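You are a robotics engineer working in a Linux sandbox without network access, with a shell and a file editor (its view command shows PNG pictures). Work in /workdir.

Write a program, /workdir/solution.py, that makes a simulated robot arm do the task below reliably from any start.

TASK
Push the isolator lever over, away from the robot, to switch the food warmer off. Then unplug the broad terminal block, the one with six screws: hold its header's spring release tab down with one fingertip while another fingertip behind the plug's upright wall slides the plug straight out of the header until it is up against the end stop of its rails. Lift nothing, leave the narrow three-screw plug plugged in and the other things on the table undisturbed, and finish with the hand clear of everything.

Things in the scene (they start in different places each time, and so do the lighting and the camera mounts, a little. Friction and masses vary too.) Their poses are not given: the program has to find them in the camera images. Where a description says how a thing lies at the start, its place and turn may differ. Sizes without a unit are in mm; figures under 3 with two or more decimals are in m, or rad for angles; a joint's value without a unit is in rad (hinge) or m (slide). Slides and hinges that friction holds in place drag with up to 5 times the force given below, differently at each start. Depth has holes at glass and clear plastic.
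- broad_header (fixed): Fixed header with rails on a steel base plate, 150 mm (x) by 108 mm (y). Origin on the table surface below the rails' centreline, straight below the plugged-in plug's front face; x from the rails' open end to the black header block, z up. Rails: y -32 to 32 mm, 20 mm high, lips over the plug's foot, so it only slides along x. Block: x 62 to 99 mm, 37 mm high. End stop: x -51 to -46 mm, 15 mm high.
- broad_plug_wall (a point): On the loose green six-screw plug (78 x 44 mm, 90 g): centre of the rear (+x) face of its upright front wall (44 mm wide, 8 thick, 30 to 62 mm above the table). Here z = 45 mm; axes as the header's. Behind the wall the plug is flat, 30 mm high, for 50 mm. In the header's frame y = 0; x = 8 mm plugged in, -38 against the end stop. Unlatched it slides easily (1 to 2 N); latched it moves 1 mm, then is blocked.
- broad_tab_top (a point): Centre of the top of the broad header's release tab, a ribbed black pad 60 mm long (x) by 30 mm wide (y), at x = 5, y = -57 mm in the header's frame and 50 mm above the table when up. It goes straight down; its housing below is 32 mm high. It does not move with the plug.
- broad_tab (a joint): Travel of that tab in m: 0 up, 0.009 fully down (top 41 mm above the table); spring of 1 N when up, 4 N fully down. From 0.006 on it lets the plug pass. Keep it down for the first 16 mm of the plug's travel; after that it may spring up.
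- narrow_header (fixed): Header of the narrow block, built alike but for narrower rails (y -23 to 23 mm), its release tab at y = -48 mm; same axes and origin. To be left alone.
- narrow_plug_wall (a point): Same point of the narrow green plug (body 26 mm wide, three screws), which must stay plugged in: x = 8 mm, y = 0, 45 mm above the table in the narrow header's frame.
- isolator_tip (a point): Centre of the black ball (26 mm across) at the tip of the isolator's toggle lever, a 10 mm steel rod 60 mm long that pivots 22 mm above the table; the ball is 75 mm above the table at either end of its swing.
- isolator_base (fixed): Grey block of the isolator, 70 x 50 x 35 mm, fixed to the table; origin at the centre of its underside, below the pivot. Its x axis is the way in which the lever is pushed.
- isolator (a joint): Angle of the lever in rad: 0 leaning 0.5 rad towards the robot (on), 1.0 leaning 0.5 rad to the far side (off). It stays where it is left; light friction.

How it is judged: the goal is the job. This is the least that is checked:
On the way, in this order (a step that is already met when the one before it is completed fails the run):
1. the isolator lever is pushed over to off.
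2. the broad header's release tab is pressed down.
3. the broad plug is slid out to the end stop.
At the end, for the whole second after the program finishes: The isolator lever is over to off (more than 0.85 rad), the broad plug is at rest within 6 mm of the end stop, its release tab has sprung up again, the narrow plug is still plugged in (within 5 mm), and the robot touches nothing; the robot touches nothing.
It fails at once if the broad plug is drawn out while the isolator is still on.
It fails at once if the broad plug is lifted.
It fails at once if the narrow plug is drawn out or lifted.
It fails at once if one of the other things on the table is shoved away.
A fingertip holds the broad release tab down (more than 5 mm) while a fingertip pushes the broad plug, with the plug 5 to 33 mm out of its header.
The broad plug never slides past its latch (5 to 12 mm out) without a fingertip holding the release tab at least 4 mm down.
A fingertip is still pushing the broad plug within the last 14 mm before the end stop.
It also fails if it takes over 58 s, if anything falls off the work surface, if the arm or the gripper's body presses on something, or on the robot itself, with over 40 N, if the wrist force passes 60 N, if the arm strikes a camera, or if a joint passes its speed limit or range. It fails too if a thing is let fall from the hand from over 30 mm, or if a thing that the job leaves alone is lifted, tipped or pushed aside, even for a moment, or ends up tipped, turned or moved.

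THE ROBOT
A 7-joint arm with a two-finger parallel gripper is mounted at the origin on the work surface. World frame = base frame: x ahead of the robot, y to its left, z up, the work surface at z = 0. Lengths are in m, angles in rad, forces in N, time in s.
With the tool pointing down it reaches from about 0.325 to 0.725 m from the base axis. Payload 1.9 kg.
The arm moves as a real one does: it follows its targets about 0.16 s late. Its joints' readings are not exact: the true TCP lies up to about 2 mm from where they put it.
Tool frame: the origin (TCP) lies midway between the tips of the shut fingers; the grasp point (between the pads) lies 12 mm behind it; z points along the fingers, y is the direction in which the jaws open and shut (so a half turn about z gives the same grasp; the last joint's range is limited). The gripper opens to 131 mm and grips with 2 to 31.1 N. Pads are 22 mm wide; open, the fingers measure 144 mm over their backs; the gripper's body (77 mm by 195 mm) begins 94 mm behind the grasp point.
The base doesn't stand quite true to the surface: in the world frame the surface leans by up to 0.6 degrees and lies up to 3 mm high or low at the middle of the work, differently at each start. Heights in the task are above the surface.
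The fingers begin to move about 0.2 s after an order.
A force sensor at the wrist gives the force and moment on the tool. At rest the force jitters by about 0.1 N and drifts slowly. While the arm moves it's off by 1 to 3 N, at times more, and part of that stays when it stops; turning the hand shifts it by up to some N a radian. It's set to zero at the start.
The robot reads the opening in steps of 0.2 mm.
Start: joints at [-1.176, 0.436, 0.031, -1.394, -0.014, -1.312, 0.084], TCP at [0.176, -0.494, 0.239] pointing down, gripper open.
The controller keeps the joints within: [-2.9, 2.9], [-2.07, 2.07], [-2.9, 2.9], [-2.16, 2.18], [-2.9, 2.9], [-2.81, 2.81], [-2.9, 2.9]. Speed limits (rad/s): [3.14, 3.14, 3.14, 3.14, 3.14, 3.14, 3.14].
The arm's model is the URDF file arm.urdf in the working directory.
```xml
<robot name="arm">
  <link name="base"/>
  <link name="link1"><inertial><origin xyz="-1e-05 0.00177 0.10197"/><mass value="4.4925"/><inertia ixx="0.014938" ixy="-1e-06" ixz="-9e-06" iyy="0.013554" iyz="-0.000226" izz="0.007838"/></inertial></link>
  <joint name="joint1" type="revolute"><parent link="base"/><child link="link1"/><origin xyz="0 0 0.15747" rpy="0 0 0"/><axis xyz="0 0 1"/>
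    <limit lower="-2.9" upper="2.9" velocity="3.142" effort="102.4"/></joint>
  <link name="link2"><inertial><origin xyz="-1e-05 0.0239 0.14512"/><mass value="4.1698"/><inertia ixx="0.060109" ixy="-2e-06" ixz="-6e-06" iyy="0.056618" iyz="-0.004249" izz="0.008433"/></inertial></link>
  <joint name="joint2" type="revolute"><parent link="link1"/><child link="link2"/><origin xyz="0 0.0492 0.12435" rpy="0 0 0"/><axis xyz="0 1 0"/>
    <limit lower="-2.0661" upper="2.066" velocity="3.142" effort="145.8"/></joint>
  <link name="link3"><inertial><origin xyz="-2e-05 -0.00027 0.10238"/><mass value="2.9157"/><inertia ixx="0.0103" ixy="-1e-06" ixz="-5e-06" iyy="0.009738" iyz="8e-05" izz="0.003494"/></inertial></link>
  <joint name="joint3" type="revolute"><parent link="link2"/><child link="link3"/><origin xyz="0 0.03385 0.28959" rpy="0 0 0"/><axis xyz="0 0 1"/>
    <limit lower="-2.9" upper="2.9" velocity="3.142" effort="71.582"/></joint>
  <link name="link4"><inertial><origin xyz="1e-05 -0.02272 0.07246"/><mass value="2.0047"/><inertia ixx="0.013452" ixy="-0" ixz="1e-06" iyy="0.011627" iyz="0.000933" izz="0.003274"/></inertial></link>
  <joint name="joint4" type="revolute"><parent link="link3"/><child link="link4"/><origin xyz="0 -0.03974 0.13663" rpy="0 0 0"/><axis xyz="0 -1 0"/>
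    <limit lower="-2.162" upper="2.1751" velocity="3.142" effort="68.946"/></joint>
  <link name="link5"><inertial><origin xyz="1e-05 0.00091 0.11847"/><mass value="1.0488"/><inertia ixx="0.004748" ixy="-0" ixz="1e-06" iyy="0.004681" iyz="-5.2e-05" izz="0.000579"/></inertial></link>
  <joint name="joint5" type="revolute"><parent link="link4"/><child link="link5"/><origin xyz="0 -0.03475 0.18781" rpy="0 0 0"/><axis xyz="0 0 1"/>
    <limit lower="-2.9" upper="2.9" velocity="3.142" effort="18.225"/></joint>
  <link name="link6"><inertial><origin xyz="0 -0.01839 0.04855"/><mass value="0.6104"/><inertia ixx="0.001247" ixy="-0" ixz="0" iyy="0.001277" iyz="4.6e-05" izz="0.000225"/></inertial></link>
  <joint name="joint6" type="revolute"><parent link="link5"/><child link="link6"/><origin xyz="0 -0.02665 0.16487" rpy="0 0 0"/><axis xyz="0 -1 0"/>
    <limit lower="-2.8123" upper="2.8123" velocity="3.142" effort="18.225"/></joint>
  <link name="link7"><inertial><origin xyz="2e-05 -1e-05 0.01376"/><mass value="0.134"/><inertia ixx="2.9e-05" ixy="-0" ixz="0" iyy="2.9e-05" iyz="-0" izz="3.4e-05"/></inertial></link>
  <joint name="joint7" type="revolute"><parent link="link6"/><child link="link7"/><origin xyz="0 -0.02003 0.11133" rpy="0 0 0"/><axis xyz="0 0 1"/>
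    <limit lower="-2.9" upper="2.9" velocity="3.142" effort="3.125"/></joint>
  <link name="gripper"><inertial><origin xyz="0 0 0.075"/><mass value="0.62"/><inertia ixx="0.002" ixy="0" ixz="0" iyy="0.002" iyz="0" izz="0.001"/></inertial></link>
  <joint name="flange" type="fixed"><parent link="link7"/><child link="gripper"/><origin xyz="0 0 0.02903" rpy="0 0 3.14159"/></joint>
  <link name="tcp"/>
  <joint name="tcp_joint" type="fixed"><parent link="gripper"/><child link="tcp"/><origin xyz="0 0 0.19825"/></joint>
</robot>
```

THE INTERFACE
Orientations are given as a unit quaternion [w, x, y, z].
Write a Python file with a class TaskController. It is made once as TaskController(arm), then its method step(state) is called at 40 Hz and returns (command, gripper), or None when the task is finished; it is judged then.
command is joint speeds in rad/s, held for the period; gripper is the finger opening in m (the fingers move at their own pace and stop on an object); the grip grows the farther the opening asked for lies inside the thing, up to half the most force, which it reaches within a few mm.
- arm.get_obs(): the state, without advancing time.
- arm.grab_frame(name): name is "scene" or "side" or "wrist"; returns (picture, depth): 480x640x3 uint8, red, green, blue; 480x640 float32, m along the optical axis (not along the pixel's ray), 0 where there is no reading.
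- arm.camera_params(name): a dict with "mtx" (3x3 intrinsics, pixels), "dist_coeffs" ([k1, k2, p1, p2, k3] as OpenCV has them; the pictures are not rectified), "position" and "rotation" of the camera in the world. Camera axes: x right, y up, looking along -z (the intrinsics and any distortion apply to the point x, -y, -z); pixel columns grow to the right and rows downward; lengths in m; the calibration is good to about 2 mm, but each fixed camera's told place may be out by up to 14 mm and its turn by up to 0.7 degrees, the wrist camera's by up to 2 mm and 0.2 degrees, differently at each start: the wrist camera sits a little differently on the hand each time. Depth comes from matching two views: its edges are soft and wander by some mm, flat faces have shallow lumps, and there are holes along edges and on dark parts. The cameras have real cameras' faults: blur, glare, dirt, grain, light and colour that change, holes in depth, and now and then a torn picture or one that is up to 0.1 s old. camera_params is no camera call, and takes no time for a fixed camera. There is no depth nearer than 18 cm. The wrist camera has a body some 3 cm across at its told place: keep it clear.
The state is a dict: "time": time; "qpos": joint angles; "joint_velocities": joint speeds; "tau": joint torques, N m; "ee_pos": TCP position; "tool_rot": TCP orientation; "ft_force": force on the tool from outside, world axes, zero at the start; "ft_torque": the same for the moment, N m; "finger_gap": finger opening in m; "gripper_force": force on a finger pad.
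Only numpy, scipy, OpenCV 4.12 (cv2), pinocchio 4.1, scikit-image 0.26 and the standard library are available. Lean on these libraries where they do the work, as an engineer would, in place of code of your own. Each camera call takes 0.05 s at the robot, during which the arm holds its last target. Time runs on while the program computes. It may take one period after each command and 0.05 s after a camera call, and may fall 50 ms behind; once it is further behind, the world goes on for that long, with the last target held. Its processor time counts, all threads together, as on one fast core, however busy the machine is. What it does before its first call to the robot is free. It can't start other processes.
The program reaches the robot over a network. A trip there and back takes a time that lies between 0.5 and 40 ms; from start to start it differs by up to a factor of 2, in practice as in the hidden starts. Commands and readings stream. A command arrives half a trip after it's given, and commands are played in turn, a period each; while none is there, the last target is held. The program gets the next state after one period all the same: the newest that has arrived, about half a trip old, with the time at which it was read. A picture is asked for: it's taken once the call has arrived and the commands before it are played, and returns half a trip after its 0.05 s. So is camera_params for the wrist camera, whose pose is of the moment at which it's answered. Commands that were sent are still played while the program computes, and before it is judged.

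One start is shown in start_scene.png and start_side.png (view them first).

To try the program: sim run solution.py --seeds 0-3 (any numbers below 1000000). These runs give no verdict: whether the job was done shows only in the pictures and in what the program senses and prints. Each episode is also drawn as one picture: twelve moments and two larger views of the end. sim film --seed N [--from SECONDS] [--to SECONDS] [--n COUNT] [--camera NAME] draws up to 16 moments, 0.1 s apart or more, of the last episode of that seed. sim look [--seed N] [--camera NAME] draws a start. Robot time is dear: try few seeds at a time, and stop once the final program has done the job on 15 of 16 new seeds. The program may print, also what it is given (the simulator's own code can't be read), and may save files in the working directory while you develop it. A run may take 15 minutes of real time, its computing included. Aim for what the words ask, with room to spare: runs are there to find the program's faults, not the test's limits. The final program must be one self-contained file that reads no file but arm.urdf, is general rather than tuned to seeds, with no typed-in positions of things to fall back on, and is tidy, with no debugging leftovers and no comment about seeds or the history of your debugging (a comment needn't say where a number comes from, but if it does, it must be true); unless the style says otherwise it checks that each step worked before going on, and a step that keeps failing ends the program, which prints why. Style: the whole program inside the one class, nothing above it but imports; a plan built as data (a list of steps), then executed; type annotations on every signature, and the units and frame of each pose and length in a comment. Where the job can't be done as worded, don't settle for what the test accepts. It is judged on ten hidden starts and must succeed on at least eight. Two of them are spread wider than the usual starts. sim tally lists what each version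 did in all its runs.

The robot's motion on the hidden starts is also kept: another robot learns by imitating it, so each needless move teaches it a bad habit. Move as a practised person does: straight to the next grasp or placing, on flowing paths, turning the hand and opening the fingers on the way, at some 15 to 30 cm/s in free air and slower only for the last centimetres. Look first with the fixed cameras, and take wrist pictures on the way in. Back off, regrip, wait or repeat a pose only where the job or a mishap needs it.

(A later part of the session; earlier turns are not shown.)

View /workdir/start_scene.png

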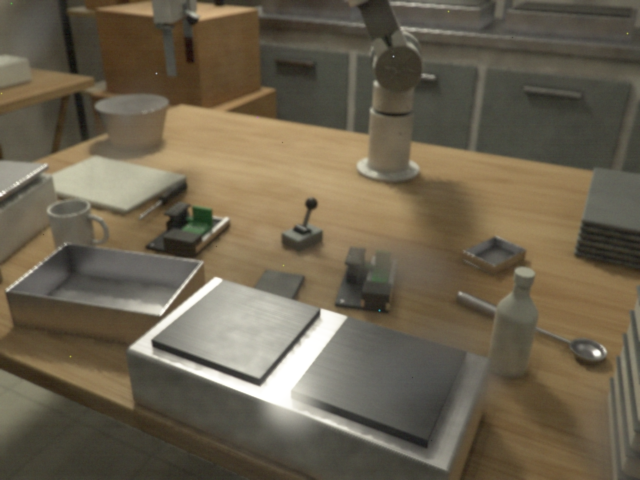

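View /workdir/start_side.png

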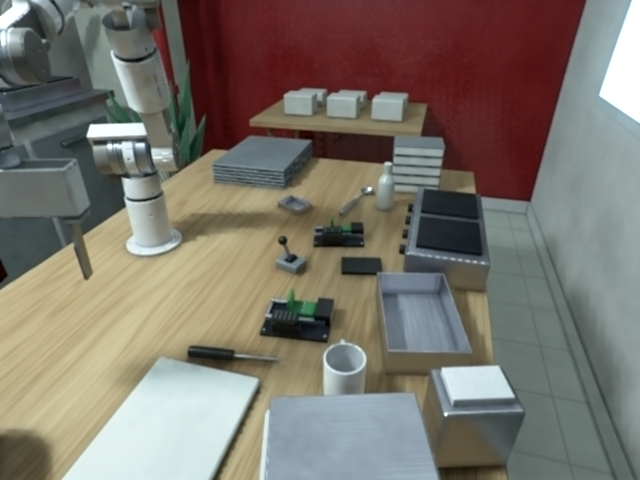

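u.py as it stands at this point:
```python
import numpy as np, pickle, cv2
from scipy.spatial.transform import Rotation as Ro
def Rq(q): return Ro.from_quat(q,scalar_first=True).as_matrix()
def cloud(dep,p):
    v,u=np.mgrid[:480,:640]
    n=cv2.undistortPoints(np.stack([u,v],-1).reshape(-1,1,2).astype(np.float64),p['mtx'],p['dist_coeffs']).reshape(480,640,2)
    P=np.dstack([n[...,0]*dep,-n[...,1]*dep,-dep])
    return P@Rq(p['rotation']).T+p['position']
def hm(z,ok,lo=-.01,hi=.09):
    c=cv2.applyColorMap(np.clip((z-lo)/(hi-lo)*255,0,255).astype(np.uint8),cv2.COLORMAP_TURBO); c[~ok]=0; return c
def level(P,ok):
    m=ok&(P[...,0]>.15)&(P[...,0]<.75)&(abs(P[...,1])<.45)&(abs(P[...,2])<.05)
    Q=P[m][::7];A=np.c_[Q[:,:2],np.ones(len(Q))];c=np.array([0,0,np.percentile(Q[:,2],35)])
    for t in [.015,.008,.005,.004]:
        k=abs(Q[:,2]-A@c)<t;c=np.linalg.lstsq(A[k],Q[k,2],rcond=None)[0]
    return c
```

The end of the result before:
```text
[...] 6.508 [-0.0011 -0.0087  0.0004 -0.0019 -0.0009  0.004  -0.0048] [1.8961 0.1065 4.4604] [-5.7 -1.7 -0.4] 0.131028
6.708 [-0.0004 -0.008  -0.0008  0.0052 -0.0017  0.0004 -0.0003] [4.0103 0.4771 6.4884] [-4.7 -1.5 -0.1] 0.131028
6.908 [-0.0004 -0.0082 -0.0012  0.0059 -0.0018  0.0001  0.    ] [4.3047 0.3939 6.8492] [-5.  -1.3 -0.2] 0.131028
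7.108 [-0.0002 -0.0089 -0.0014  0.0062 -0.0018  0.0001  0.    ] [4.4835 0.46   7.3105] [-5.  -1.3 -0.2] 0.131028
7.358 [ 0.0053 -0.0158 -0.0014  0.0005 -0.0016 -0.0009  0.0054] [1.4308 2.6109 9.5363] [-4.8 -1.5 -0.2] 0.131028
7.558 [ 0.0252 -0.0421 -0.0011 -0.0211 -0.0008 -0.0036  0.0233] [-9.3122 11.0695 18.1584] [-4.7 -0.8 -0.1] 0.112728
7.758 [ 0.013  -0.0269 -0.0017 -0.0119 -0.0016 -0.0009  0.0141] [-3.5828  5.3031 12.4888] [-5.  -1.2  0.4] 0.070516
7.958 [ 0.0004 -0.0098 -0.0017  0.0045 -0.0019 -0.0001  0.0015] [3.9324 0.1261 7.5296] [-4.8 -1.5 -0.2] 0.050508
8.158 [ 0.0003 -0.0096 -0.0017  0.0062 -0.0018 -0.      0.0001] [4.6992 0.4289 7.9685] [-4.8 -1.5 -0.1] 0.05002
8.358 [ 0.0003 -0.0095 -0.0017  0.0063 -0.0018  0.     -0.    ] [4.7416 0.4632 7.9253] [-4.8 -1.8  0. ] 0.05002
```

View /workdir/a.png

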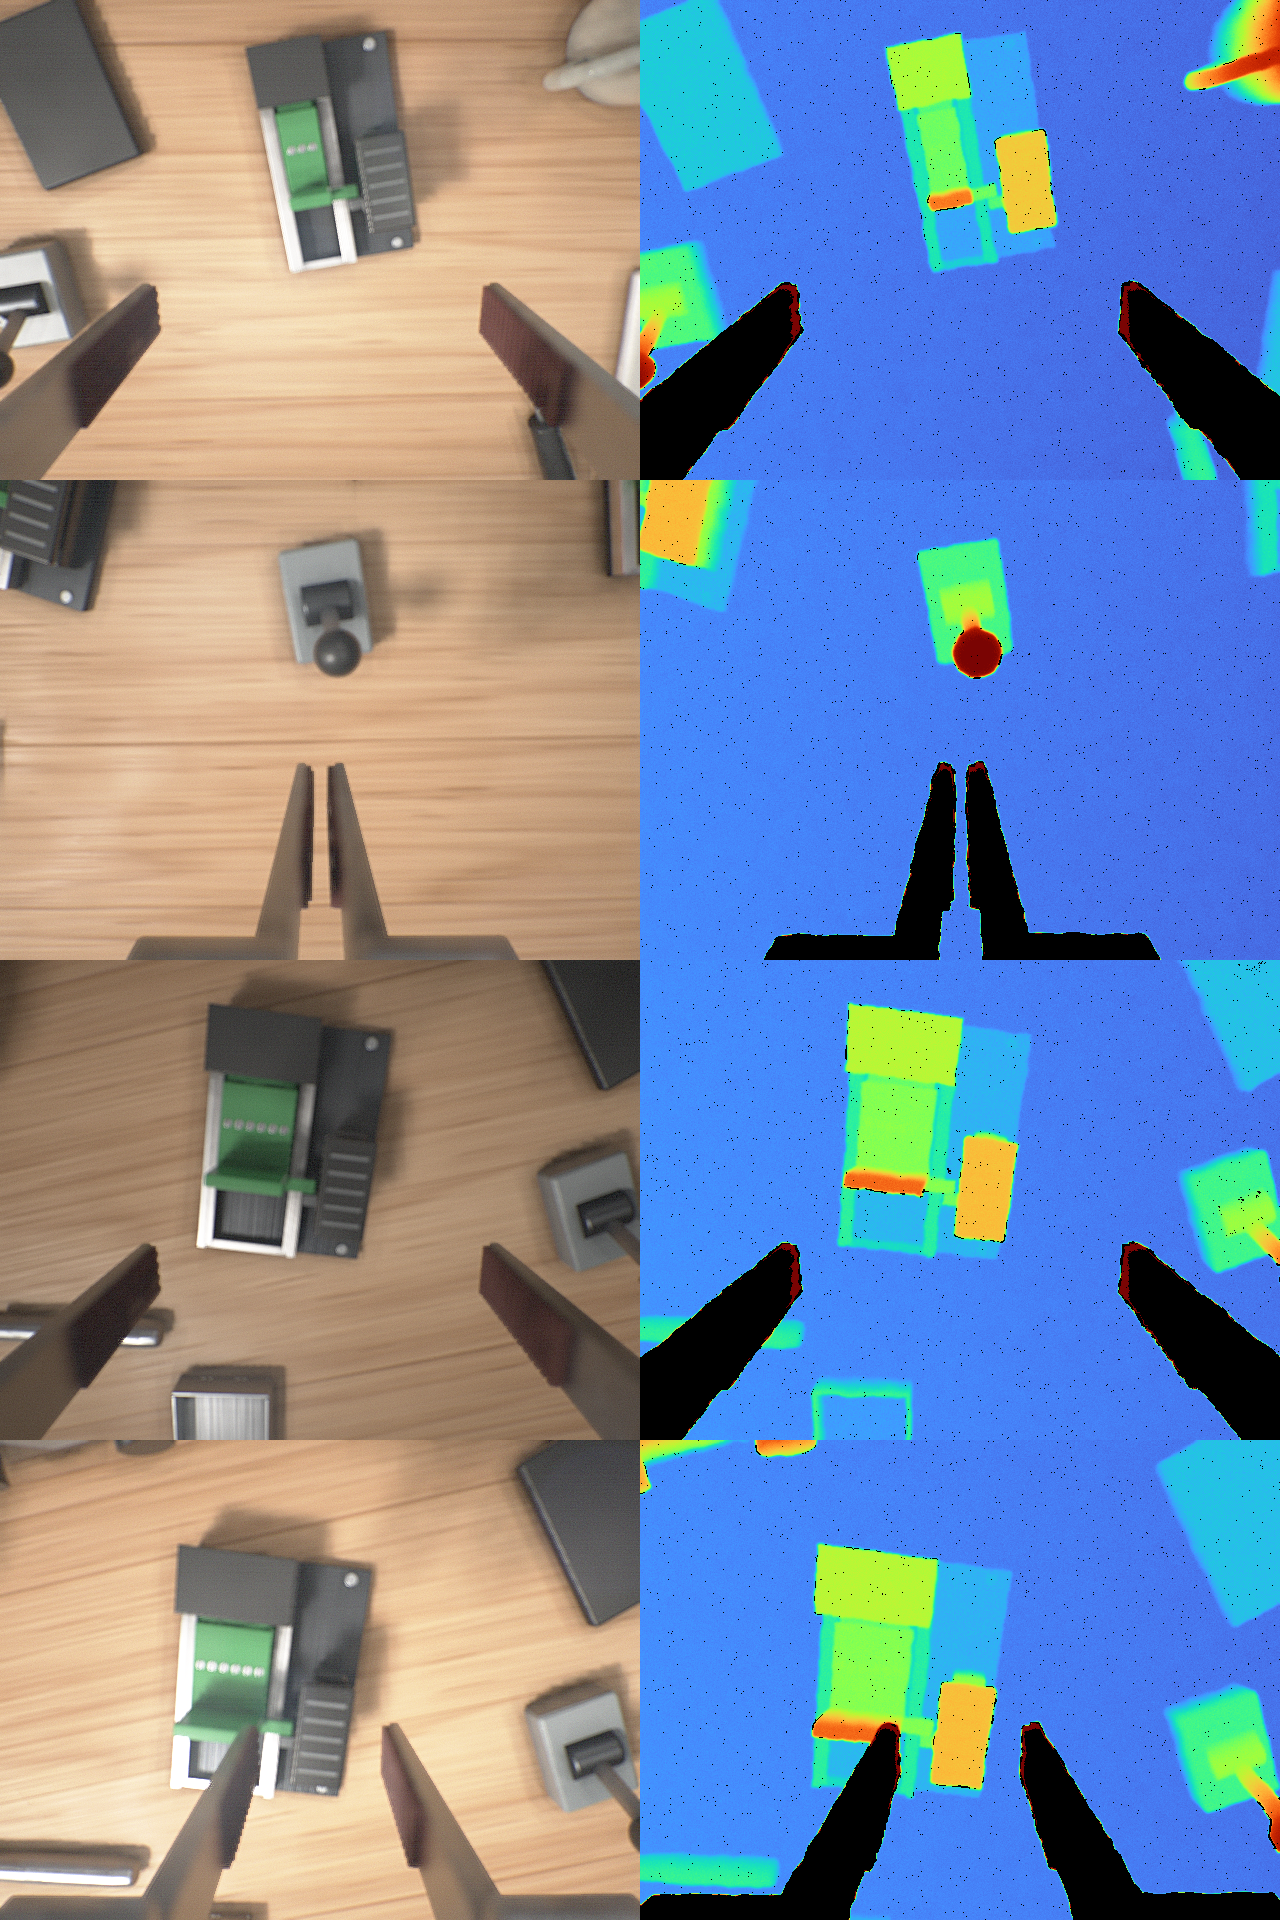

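```bash
cd /workdir; python - <<'E'
from u import *
from scipy.optimize import least_squares
from scipy.interpolate import griddata
log,pics=pickle.load(open('data/ex.pkl','rb'))
out=[]
for k,ty in [(0,-.048),(2,-.057),(1,None)]:
    (im,dep),c,st=pics[k];P=cloud(dep,c);cf=level(P,dep>0);P[...,2]-=P[...,0]*cf[0]+P[...,1]*cf[1]+cf[2]
    if ty:
        m=((abs(P[...,2]-.05)<.003)&(dep>0)).astype(np.uint8)
    else: m=((abs(P[...,2]-.027)<.008)&(dep>0)).astype(np.uint8)
    m=cv2.morphologyEx(cv2.morphologyEx(m,cv2.MORPH_CLOSE,np.ones((3,3))),cv2.MORPH_OPEN,np.ones((5,5)))
    n,l,s,_=cv2.connectedComponentsWithStats(m);j=1+np.argmax(s[1:,4]) if ty else l[80,300]
    Q=P[(l==j)&(dep>0)];r=cv2.minAreaRect((Q[:,:2]*1000).astype(np.float32));print(r,np.median(Q[:,2]))
    a=np.radians(r[2]+(0 if r[1][0]>r[1][1] else 90));a=(a+np.pi/2)%np.pi-np.pi/2
    R=np.array([[np.cos(a),-np.sin(a)],[np.sin(a),np.cos(a)]]);o=np.array(r[0])/1000-(R@[.005,ty] if ty else 0);print(o,a)
    L=np.c_[(P[dep>0][:,:2]-o)@R,P[dep>0][:,2]]*1000
    if ty:
      for y in [0,ty*1000,-28 if k else -19,-37 if k else -28]:
        print('y',y,[(x,round(float(np.median(L[(abs(L[:,0]-x)<1)&(abs(L[:,1]-y)<1.5),2])),0)) for x in range(-56,106,3) if ((abs(L[:,0]-x)<1)&(abs(L[:,1]-y)<1.5)).any()])
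      for x in [80,30,4,-10,-35]:
        print('x',x,[(y,round(float(np.median(L[(abs(L[:,1]-y)<1)&(abs(L[:,0]-x)<1.5),2])),0)) for y in range(-80,40,3) if ((abs(L[:,1]-y)<1)&(abs(L[:,0]-x)<1.5)).any()])
    else:
        print([(x,round(float(np.median(L[(abs(L[:,0]-x)<1)&(abs(L[:,1])<1.5),2])),0)) for x in range(-56,56,3) if ((abs(L[:,0]-x)<1)&(abs(L[:,1])<1.5)).any()])
        print([(y,round(float(np.median(L[(abs(L[:,1]-y)<1)&(abs(L[:,0])<1.5),2])),0)) for y in range(-30,30,3) if ((abs(L[:,1]-y)<1)&(abs(L[:,0])<1.5)).any()])
        print([(x,round(float(np.median(L[(abs(L[:,0]-x)<1)&(abs(L[:,1]-11)<1.5),2])),0)) for x in range(-56,56,3) if ((abs(L[:,0]-x)<1)&(abs(L[:,1]-11)<1.5)).any()])
# finger
(im,dep),c,st=pics[2];P=cloud(dep,c);T=(P[(dep>0)&(dep<.2)]-st['ee_pos'])@Rq(st['tool_rot'])*1000
print(T.min(0),T.max(0))
for z in range(-8,3,2):
    t=T[(abs(T[:,2]-z)<1)&(T[:,1]>0)]
    if len(t):print(z,t.min(0).round(1),t.max(0).round(1))
cv2.imwrite('a.png',cv2.resize(im[260:480,440:640,::-1],None,fx=4,fy=4,interpolation=cv2.INTER_CUBIC))
t=np.array([l[0]['time'] for l in log]);qm=np.array([l[0]['qpos'] for l in log]);qc=np.array([l[1] for l in log])
for dl in [.12,.14,.16,.18,.2,.22]: print(dl,np.std(qm[:,0]-np.interp(t-dl,t,qc[:,0])))
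E
```

View /workdir/a.png

```text
((581.4954833984375, -214.97352600097656), (58.761863708496094, 29.896703720092773), 9.571741104125977) 0.049956497203496625
[ 0.56858354 -0.16847319] 0.16705839741547557
y 0 [(-56, 1.0), (-53, 6.0), (-50, 14.0), (-47, 14.0), (-44, 8.0), (-41, 7.0), (-38, 8.0), (-35, 7.0), (-32, 8.0), (-29, 7.0), (-26, 8.0), (-23, 8.0), (-20, 8.0), (-17, 8.0), (-14, 8.0), (-11, 8.0), (-8, 16.0), (-2, 52.0), (1, 61.0), (4, 62.0), (7, 54.0), (10, 30.0), (13, 30.0), (16, 30.0), (19, 30.0), (22, 30.0), (25, 30.0), (28, 30.0), (31, 30.0), (34, 31.0), (37, 30.0), (40, 30.0), (43, 30.0), (46, 30.0), (49, 30.0), (52, 30.0), (55, 30.0), (58, 28.0), (61, 28.0), (64, 36.0), (67, 37.0), (70, 37.0), (73, 37.0), (76, 37.0), (79, 37.0), (82, 36.0), (85, 36.0), (88, 37.0), (91, 37.0), (94, 37.0), (97, 36.0), (100, 28.0), (103, 15.0)]
y -48.0 [(-56, -0.0), (-53, 2.0), (-50, 7.0), (-47, 8.0), (-44, 8.0), (-41, 8.0), (-38, 8.0), (-35, 11.0), (-32, 20.0), (-29, 30.0), (-26, 42.0), (-23, 49.0), (-20, 50.0), (-17, 50.0), (-14, 50.0), (-11, 50.0), (-8, 50.0), (-5, 50.0), (-2, 50.0), (1, 50.0), (4, 51.0), (7, 50.0), (10, 50.0), (13, 50.0), (16, 50.0), (19, 50.0), (22, 50.0), (25, 50.0), (28, 50.0), (31, 50.0), (34, 46.0), (37, 9.0), (40, 8.0), (43, 8.0), (46, 8.0), (49, 8.0), (52, 8.0), (55, 8.0), (58, 8.0), (61, 8.0), (64, 8.0), (67, 8.0), (70, 8.0), (73, 8.0), (76, 8.0), (79, 8.0), (82, 8.0), (85, 8.0), (88, 8.0), (91, 8.0), (94, 8.0), (97, 8.0), (100, 2.0), (103, 0.0)]
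y -19 [(-56, 3.0), (-53, 9.0), (-50, 19.0), (-47, 19.0), (-44, 20.0), (-41, 20.0), (-38, 20.0), (-35, 21.0), (-32, 20.0), (-29, 20.0), (-26, 20.0), (-23, 20.0), (-20, 20.0), (-17, 20.0), (-14, 20.0), (-11, 20.0), (-8, 20.0), (-5, 21.0), (-2, 29.0), (1, 30.0), (4, 28.0), (7, 20.0), (10, 20.0), (13, 20.0), (16, 20.0), (19, 20.0), (22, 20.0), (25, 20.0), (28, 20.0), (31, 20.0), (34, 19.0), (37, 20.0), (40, 20.0), (43, 20.0), (46, 20.0), (49, 20.0), (52, 20.0), (55, 20.0), (58, 20.0), (61, 21.0), (64, 36.0), (67, 36.0), (70, 37.0), (73, 37.0), (76, 37.0), (79, 37.0), (82, 36.0), (85, 36.0), (88, 36.0), (91, 37.0), (94, 36.0), (97, 37.0), (100, 31.0), (103, 15.0)]
y -28 [(-56, 0.0), (-53, 2.0), (-50, 6.0), (-47, 7.0), (-44, 7.0), (-41, 7.0), (-38, 8.0), (-35, 7.0), (-32, 8.0), (-29, 8.0), (-26, 7.0), (-23, 8.0), (-20, 7.0), (-17, 8.0), (-14, 12.0), (-11, 24.0), (-8, 28.0), (-5, 27.0), (-2, 29.0), (1, 30.0), (4, 30.0), (7, 8.0), (10, 8.0), (13, 8.0), (16, 8.0), (19, 8.0), (22, 8.0), (25, 8.0), (28, 8.0), (31, 7.0), (34, 7.0), (37, 8.0), (40, 7.0), (43, 8.0), (46, 8.0), (49, 8.0), (52, 8.0), (55, 8.0), (58, 8.0), (61, 8.0), (64, 8.0), (67, 8.0), (70, 8.0), (73, 8.0), (76, 7.0), (79, 8.0), (82, 8.0), (85, 7.0), (88, 7.0), (91, 8.0), (94, 8.0), (97, 7.0), (100, 4.0), (103, -0.0)]
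x 80 [(-80, 0.0), (-77, -0.0), (-74, -1.0), (-71, 1.0), (-68, 2.0), (-65, 8.0), (-62, 8.0), (-59, 8.0), (-56, 8.0), (-53, 8.0), (-50, 8.0), (-47, 8.0), (-44, 8.0), (-41, 7.0), (-38, 8.0), (-35, 8.0), (-32, 8.0), (-29, 8.0), (-26, 8.0), (-23, 28.0), (-20, 37.0), (-17, 37.0), (-14, 37.0), (-11, 37.0), (-8, 37.0), (-5, 37.0), (-2, 37.0), (1, 37.0), (4, 37.0), (7, 36.0), (10, 36.0), (13, 37.0), (16, 37.0), (19, 37.0), (22, 36.0), (25, 22.0), (28, 1.0), (31, -0.0), (34, 0.0), (37, -0.0)]
x 30 [(-80, 0.0), (-77, 0.0), (-74, 1.0), (-71, 9.0), (-68, 25.0), (-65, 41.0), (-62, 49.0), (-59, 50.0), (-56, 50.0), (-53, 50.0), (-50, 49.0), (-47, 50.0), (-44, 50.0), (-41, 50.0), (-38, 50.0), (-35, 50.0), (-32, 7.0), (-29, 8.0), (-26, 8.0), (-23, 17.0), (-20, 20.0), (-17, 20.0), (-14, 18.0), (-11, 29.0), (-8, 30.0), (-5, 30.0), (-2, 30.0), (1, 29.0), (4, 30.0), (7, 30.0), (10, 30.0), (13, 21.0), (16, 20.0), (19, 20.0), (22, 19.0), (25, 6.0), (28, -0.0), (31, -0.0), (34, 0.0), (37, 0.0)]
x 4 [(-80, 0.0), (-77, -0.0), (-74, 2.0), (-71, 5.0), (-68, 20.0), (-62, 49.0), (-59, 50.0), (-56, 50.0), (-53, 50.0), (-50, 50.0), (-47, 50.0), (-44, 51.0), (-41, 50.0), (-38, 50.0), (-35, 49.0), (-32, 9.0), (-29, 28.0), (-26, 28.0), (-23, 27.0), (-20, 28.0), (-17, 27.0), (-14, 36.0), (-11, 62.0), (-8, 62.0), (-5, 62.0), (-2, 62.0), (1, 62.0), (4, 62.0), (7, 62.0), (10, 61.0), (13, 52.0), (16, 25.0), (19, 20.0), (22, 18.0), (25, 5.0), (28, -0.0), (31, 0.0), (34, -0.0), (37, 0.0)]
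x -10 [(-80, -0.0), (-77, -1.0), (-74, -0.0), (-71, 4.0), (-68, 20.0), (-65, 38.0), (-62, 48.0), (-59, 50.0), (-56, 50.0), (-53, 50.0), (-50, 50.0), (-47, 50.0), (-44, 50.0), (-41, 50.0), (-38, 50.0), (-35, 50.0), (-32, 28.0), (-29, 27.0), (-26, 27.0), (-23, 17.0), (-20, 20.0), (-17, 20.0), (-14, 9.0), (-11, 7.0), (-8, 8.0), (-5, 8.0), (-2, 9.0), (1, 8.0), (4, 9.0), (7, 9.0), (10, 8.0), (13, 11.0), (16, 20.0), (19, 20.0), (22, 15.0), (25, 1.0), (28, 0.0), (31, 0.0), (34, -0.0), (37, 0.0)]
x -35 [(-80, -0.0), (-77, -1.0), (-74, 1.0), (-71, 5.0), (-68, 151.0), (-65, 163.0), (-62, 8.0), (-59, 9.0), (-56, 9.0), (-53, 9.0), (-50, 10.0), (-47, 11.0), (-44, 12.0), (-41, 10.0), (-38, 8.0), (-35, 8.0), (-32, 8.0), (-29, 8.0), (-26, 8.0), (-23, 14.0), (-20, 20.0), (-17, 20.0), (-14, 8.0), (-11, 8.0), (-8, 8.0), (-5, 7.0), (-2, 7.0), (1, 8.0), (4, 7.0), (7, 8.0), (10, 8.0), (13, 8.0), (16, 19.0), (19, 20.0), (22, 18.0), (25, 4.0), (28, -0.0), (31, -0.0), (34, 0.0), (37, -0.0)]
((554.3737182617188, 193.36013793945312), (29.267711639404297, 59.20810317993164), 72.24549865722656) 0.04991066897702871
[0.56699339 0.24917003] -0.3098745054811509
y 0 [(-56, 1.0), (-53, 8.0), (-50, 11.0), (-47, 15.0), (-44, 8.0), (-41, 8.0), (-38, 8.0), (-35, 8.0), (-32, 8.0), (-29, 7.0), (-26, 8.0), (-23, 8.0), (-20, 8.0), (-17, 8.0), (-14, 8.0), (-11, 17.0), (-8, 26.0), (-2, 51.0), (1, 59.0), (4, 62.0), (7, 62.0), (10, 30.0), (13, 30.0), (16, 30.0), (19, 30.0), (22, 30.0), (25, 29.0), (28, 30.0), (31, 30.0), (34, 31.0), (37, 30.0), (40, 30.0), (43, 30.0), (46, 30.0), (49, 30.0), (52, 30.0), (55, 30.0), (58, 30.0), (61, 27.0), (64, 36.0), (67, 36.0), (70, 37.0), (73, 37.0), (76, 36.0), (79, 37.0), (82, 37.0), (85, 37.0), (88, 37.0), (91, 37.0), (94, 37.0), (97, 36.0), (100, 26.0), (103, 14.0)]
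y -57.0 [(-56, 1.0), (-53, 4.0), (-50, 8.0), (-47, 8.0), (-44, 8.0), (-41, 8.0), (-38, 11.0), (-35, 18.0), (-32, 27.0), (-29, 35.0), (-26, 43.0), (-23, 49.0), (-20, 50.0), (-17, 50.0), (-14, 50.0), (-11, 50.0), (-8, 50.0), (-5, 50.0), (-2, 50.0), (1, 50.0), (4, 51.0), (7, 50.0), (10, 50.0), (13, 50.0), (16, 51.0), (19, 50.0), (22, 50.0), (25, 51.0), (28, 50.0), (31, 50.0), (34, 46.0), (37, 10.0), (40, 7.0), (43, 8.0), (46, 8.0), (49, 8.0), (52, 8.0), (55, 8.0), (58, 8.0), (61, 9.0), (64, 8.0), (67, 8.0), (70, 8.0), (73, 8.0), (76, 8.0), (79, 8.0), (82, 8.0), (85, 8.0), (88, 8.0), (91, 7.0), (94, 8.0), (97, 8.0), (100, 1.0), (103, 0.0)]
y -28 [(-56, 4.0), (-53, 11.0), (-50, 16.0), (-47, 20.0), (-44, 20.0), (-41, 20.0), (-38, 20.0), (-35, 20.0), (-32, 20.0), (-29, 20.0), (-26, 20.0), (-23, 20.0), (-20, 20.0), (-17, 20.0), (-14, 20.0), (-11, 20.0), (-8, 20.0), (-5, 23.0), (-2, 30.0), (1, 30.0), (4, 28.0), (7, 20.0), (10, 20.0), (13, 20.0), (16, 19.0), (19, 20.0), (22, 20.0), (25, 20.0), (28, 20.0), (31, 20.0), (34, 20.0), (37, 20.0), (40, 20.0), (43, 20.0), (46, 20.0), (49, 20.0), (52, 20.0), (55, 20.0), (58, 20.0), (61, 21.0), (64, 37.0), (67, 37.0), (70, 37.0), (73, 36.0), (76, 37.0), (79, 37.0), (82, 37.0), (85, 37.0), (88, 37.0), (91, 37.0), (94, 37.0), (97, 36.0), (100, 27.0), (103, 12.0)]
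y -37 [(-56, -0.0), (-53, 2.0), (-50, 7.0), (-47, 8.0), (-44, 7.0), (-41, 7.0), (-38, 8.0), (-35, 8.0), (-32, 7.0), (-29, 8.0), (-26, 8.0), (-23, 7.0), (-20, 8.0), (-17, 9.0), (-14, 16.0), (-11, 26.0), (-8, 28.0), (-5, 28.0), (-2, 29.0), (1, 30.0), (4, 21.0), (7, 8.0), (10, 8.0), (13, 8.0), (16, 8.0), (19, 8.0), (22, 8.0), (25, 8.0), (28, 8.0), (31, 8.0), (34, 8.0), (37, 8.0), (40, 8.0), (43, 8.0), (46, 8.0), (49, 7.0), (52, 8.0), (55, 8.0), (58, 8.0), (61, 8.0), (64, 8.0), (67, 8.0), (70, 8.0), (73, 8.0), (76, 7.0), (79, 8.0), (82, 8.0), (85, 8.0), (88, 8.0), (91, 8.0), (94, 8.0), (97, 7.0), (100, 2.0), (103, -0.0)]
x 80 [(-80, 0.0), (-77, 5.0), (-74, 8.0), (-71, 8.0), (-68, 8.0), (-65, 8.0), (-62, 8.0), (-59, 7.0), (-56, 8.0), (-53, 8.0), (-50, 8.0), (-47, 8.0), (-44, 8.0), (-41, 8.0), (-38, 8.0), (-35, 8.0), (-32, 35.0), (-29, 37.0), (-26, 37.0), (-23, 36.0), (-20, 37.0), (-17, 36.0), (-14, 36.0), (-11, 37.0), (-8, 37.0), (-5, 37.0), (-2, 37.0), (1, 37.0), (4, 37.0), (7, 37.0), (10, 37.0), (13, 37.0), (16, 37.0), (19, 36.0), (22, 37.0), (25, 37.0), (28, 37.0), (31, 29.0), (34, 18.0)]
x 30 [(-80, 1.0), (-77, 8.0), (-74, 34.0), (-71, 49.0), (-68, 50.0), (-65, 50.0), (-62, 50.0), (-59, 50.0), (-56, 50.0), (-53, 50.0), (-50, 50.0), (-47, 50.0), (-44, 50.0), (-41, 11.0), (-38, 8.0), (-35, 8.0), (-32, 15.0), (-29, 20.0), (-26, 20.0), (-23, 19.0), (-20, 30.0), (-17, 30.0), (-14, 30.0), (-11, 30.0), (-8, 30.0), (-5, 30.0), (-2, 30.0), (1, 30.0), (4, 30.0), (7, 30.0), (10, 30.0), (13, 29.0), (16, 30.0), (19, 30.0), (22, 29.0), (25, 21.0), (28, 20.0), (31, 19.0), (34, 13.0), (37, 3.0)]
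x 4 [(-80, 1.0), (-77, 17.0), (-74, 30.0), (-71, 48.0), (-68, 50.0), (-65, 50.0), (-62, 50.0), (-59, 50.0), (-56, 50.0), (-53, 51.0), (-50, 50.0), (-47, 50.0), (-44, 50.0), (-41, 12.0), (-38, 13.0), (-35, 16.0), (-32, 25.0), (-29, 28.0), (-26, 28.0), (-23, 31.0), (-20, 61.0), (-17, 62.0), (-14, 61.0), (-11, 62.0), (-8, 62.0), (-5, 62.0), (-2, 62.0), (1, 62.0), (4, 62.0), (7, 62.0), (10, 62.0), (13, 62.0), (16, 62.0), (19, 62.0), (22, 59.0), (25, 44.0), (28, 23.0), (31, 20.0), (34, 14.0), (37, 1.0)]
x -10 [(-80, 1.0), (-77, 19.0), (-74, 36.0), (-71, 49.0), (-68, 50.0), (-65, 50.0), (-62, 50.0), (-59, 50.0), (-56, 50.0), (-53, 50.0), (-50, 50.0), (-47, 50.0), (-44, 50.0), (-41, 28.0), (-38, 27.0), (-35, 28.0), (-32, 17.0), (-29, 20.0), (-26, 20.0), (-23, 16.0), (-20, 11.0), (-17, 19.0), (-14, 20.0), (-11, 19.0), (-8, 12.0), (-5, 22.0), (-2, 17.0), (1, 18.0), (7, 19.0), (10, 19.0), (13, 18.0), (16, 15.0), (19, 16.0), (22, 137.0), (25, 20.0), (28, 21.0), (31, 21.0), (34, 17.0), (37, 4.0)]
x -35 [(-80, 1.0), (-77, 13.0), (-71, 15.0), (-68, 15.0), (-62, 16.0), (-59, 18.0), (-56, 19.0), (-53, 21.0), (-50, 17.0), (-47, 18.0), (-44, 18.0), (-41, 10.0), (-38, 7.0), (-35, 8.0), (-32, 9.0), (-29, 20.0), (-26, 20.0), (-23, 16.0), (-20, 8.0), (-17, 8.0), (-14, 7.0), (-11, 8.0), (-8, 8.0), (-5, 8.0), (-2, 8.0), (1, 7.0), (4, 7.0), (7, 7.0), (10, 7.0), (13, 8.0), (16, 8.0), (19, 8.0), (22, 8.0), (25, 12.0), (28, 20.0), (31, 20.0), (34, 12.0), (37, 3.0)]
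((499.72454833984375, 34.37493896484375), (70.01041412353516, 50.09063720703125), 10.295761108398438) 0.025187441337118283
[0.49972455 0.03437494] 0.17969493034033346
[(-56, -1.0), (-53, -0.0), (-50, 12.0), (-47, 25.0), (-44, 52.0), (-41, 70.0), (-38, 82.0), (-35, 85.0), (-32, 87.0), (-29, 88.0), (-26, 88.0), (-23, 87.0), (-20, 86.0), (-17, 83.0), (-14, 68.0), (-11, 54.0), (-8, 48.0), (-5, 41.0), (-2, 36.0), (1, 35.0), (4, 34.0), (7, 33.0), (10, 30.0), (13, 25.0), (16, 25.0), (19, 25.0), (22, 25.0), (25, 26.0), (28, 25.0), (31, 25.0), (34, 23.0), (37, 7.0), (40, -0.0), (43, 0.0), (46, -0.0), (49, -0.0), (52, 0.0), (55, -0.0)]
[(-30, -0.0), (-27, 5.0), (-24, 23.0), (-21, 25.0), (-18, 25.0), (-15, 33.0), (-12, 35.0), (-9, 35.0), (-6, 35.0), (-3, 35.0), (0, 35.0), (3, 35.0), (6, 35.0), (9, 35.0), (12, 35.0), (15, 32.0), (18, 25.0), (21, 24.0), (24, 22.0), (27, 1.0)]
[(-56, -0.0), (-53, -1.0), (-50, -0.0), (-47, 2.0), (-44, 21.0), (-41, 30.0), (-38, 51.0), (-35, 69.0), (-32, 80.0), (-29, 83.0), (-26, 82.0), (-23, 81.0), (-20, 36.0), (-17, 25.0), (-14, 25.0), (-11, 29.0), (-8, 32.0), (-5, 34.0), (-2, 35.0), (1, 35.0), (4, 34.0), (7, 32.0), (10, 28.0), (13, 25.0), (16, 25.0), (19, 25.0), (22, 25.0), (25, 25.0), (28, 25.0), (31, 25.0), (34, 21.0), (37, 10.0), (40, 0.0), (43, -0.0), (46, -0.0), (49, 0.0), (52, -0.0), (55, -0.0)]
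[ -64.89464294 -107.73687478  -21.79561007] [ 10.48239773 125.38543161   9.49622838]
-8 [-53.5  65.8  -9. ] [ 10.1 111.7  -7. ]
-6 [-27.3  66.2  -7. ] [ 9.9 92.  -5.1]
-4 [-40.1  66.9  -4.9] [  9.3 125.4  -3. ]
-2 [-30.   67.2  -3. ] [ 8.9 83.1 -1. ]
0 [-32.6  68.2  -0.8] [ 8.  96.5  1. ]
2 [-13.8  69.1   1.5] [ 7.4 76.   3. ]
0.12 0.012939725017141948
0.14 0.007905270159237138
0.16 0.0030058035413488967
0.18 0.0026762554370865833
0.2 0.007544190675718096
0.22 0.012566865554777982
```

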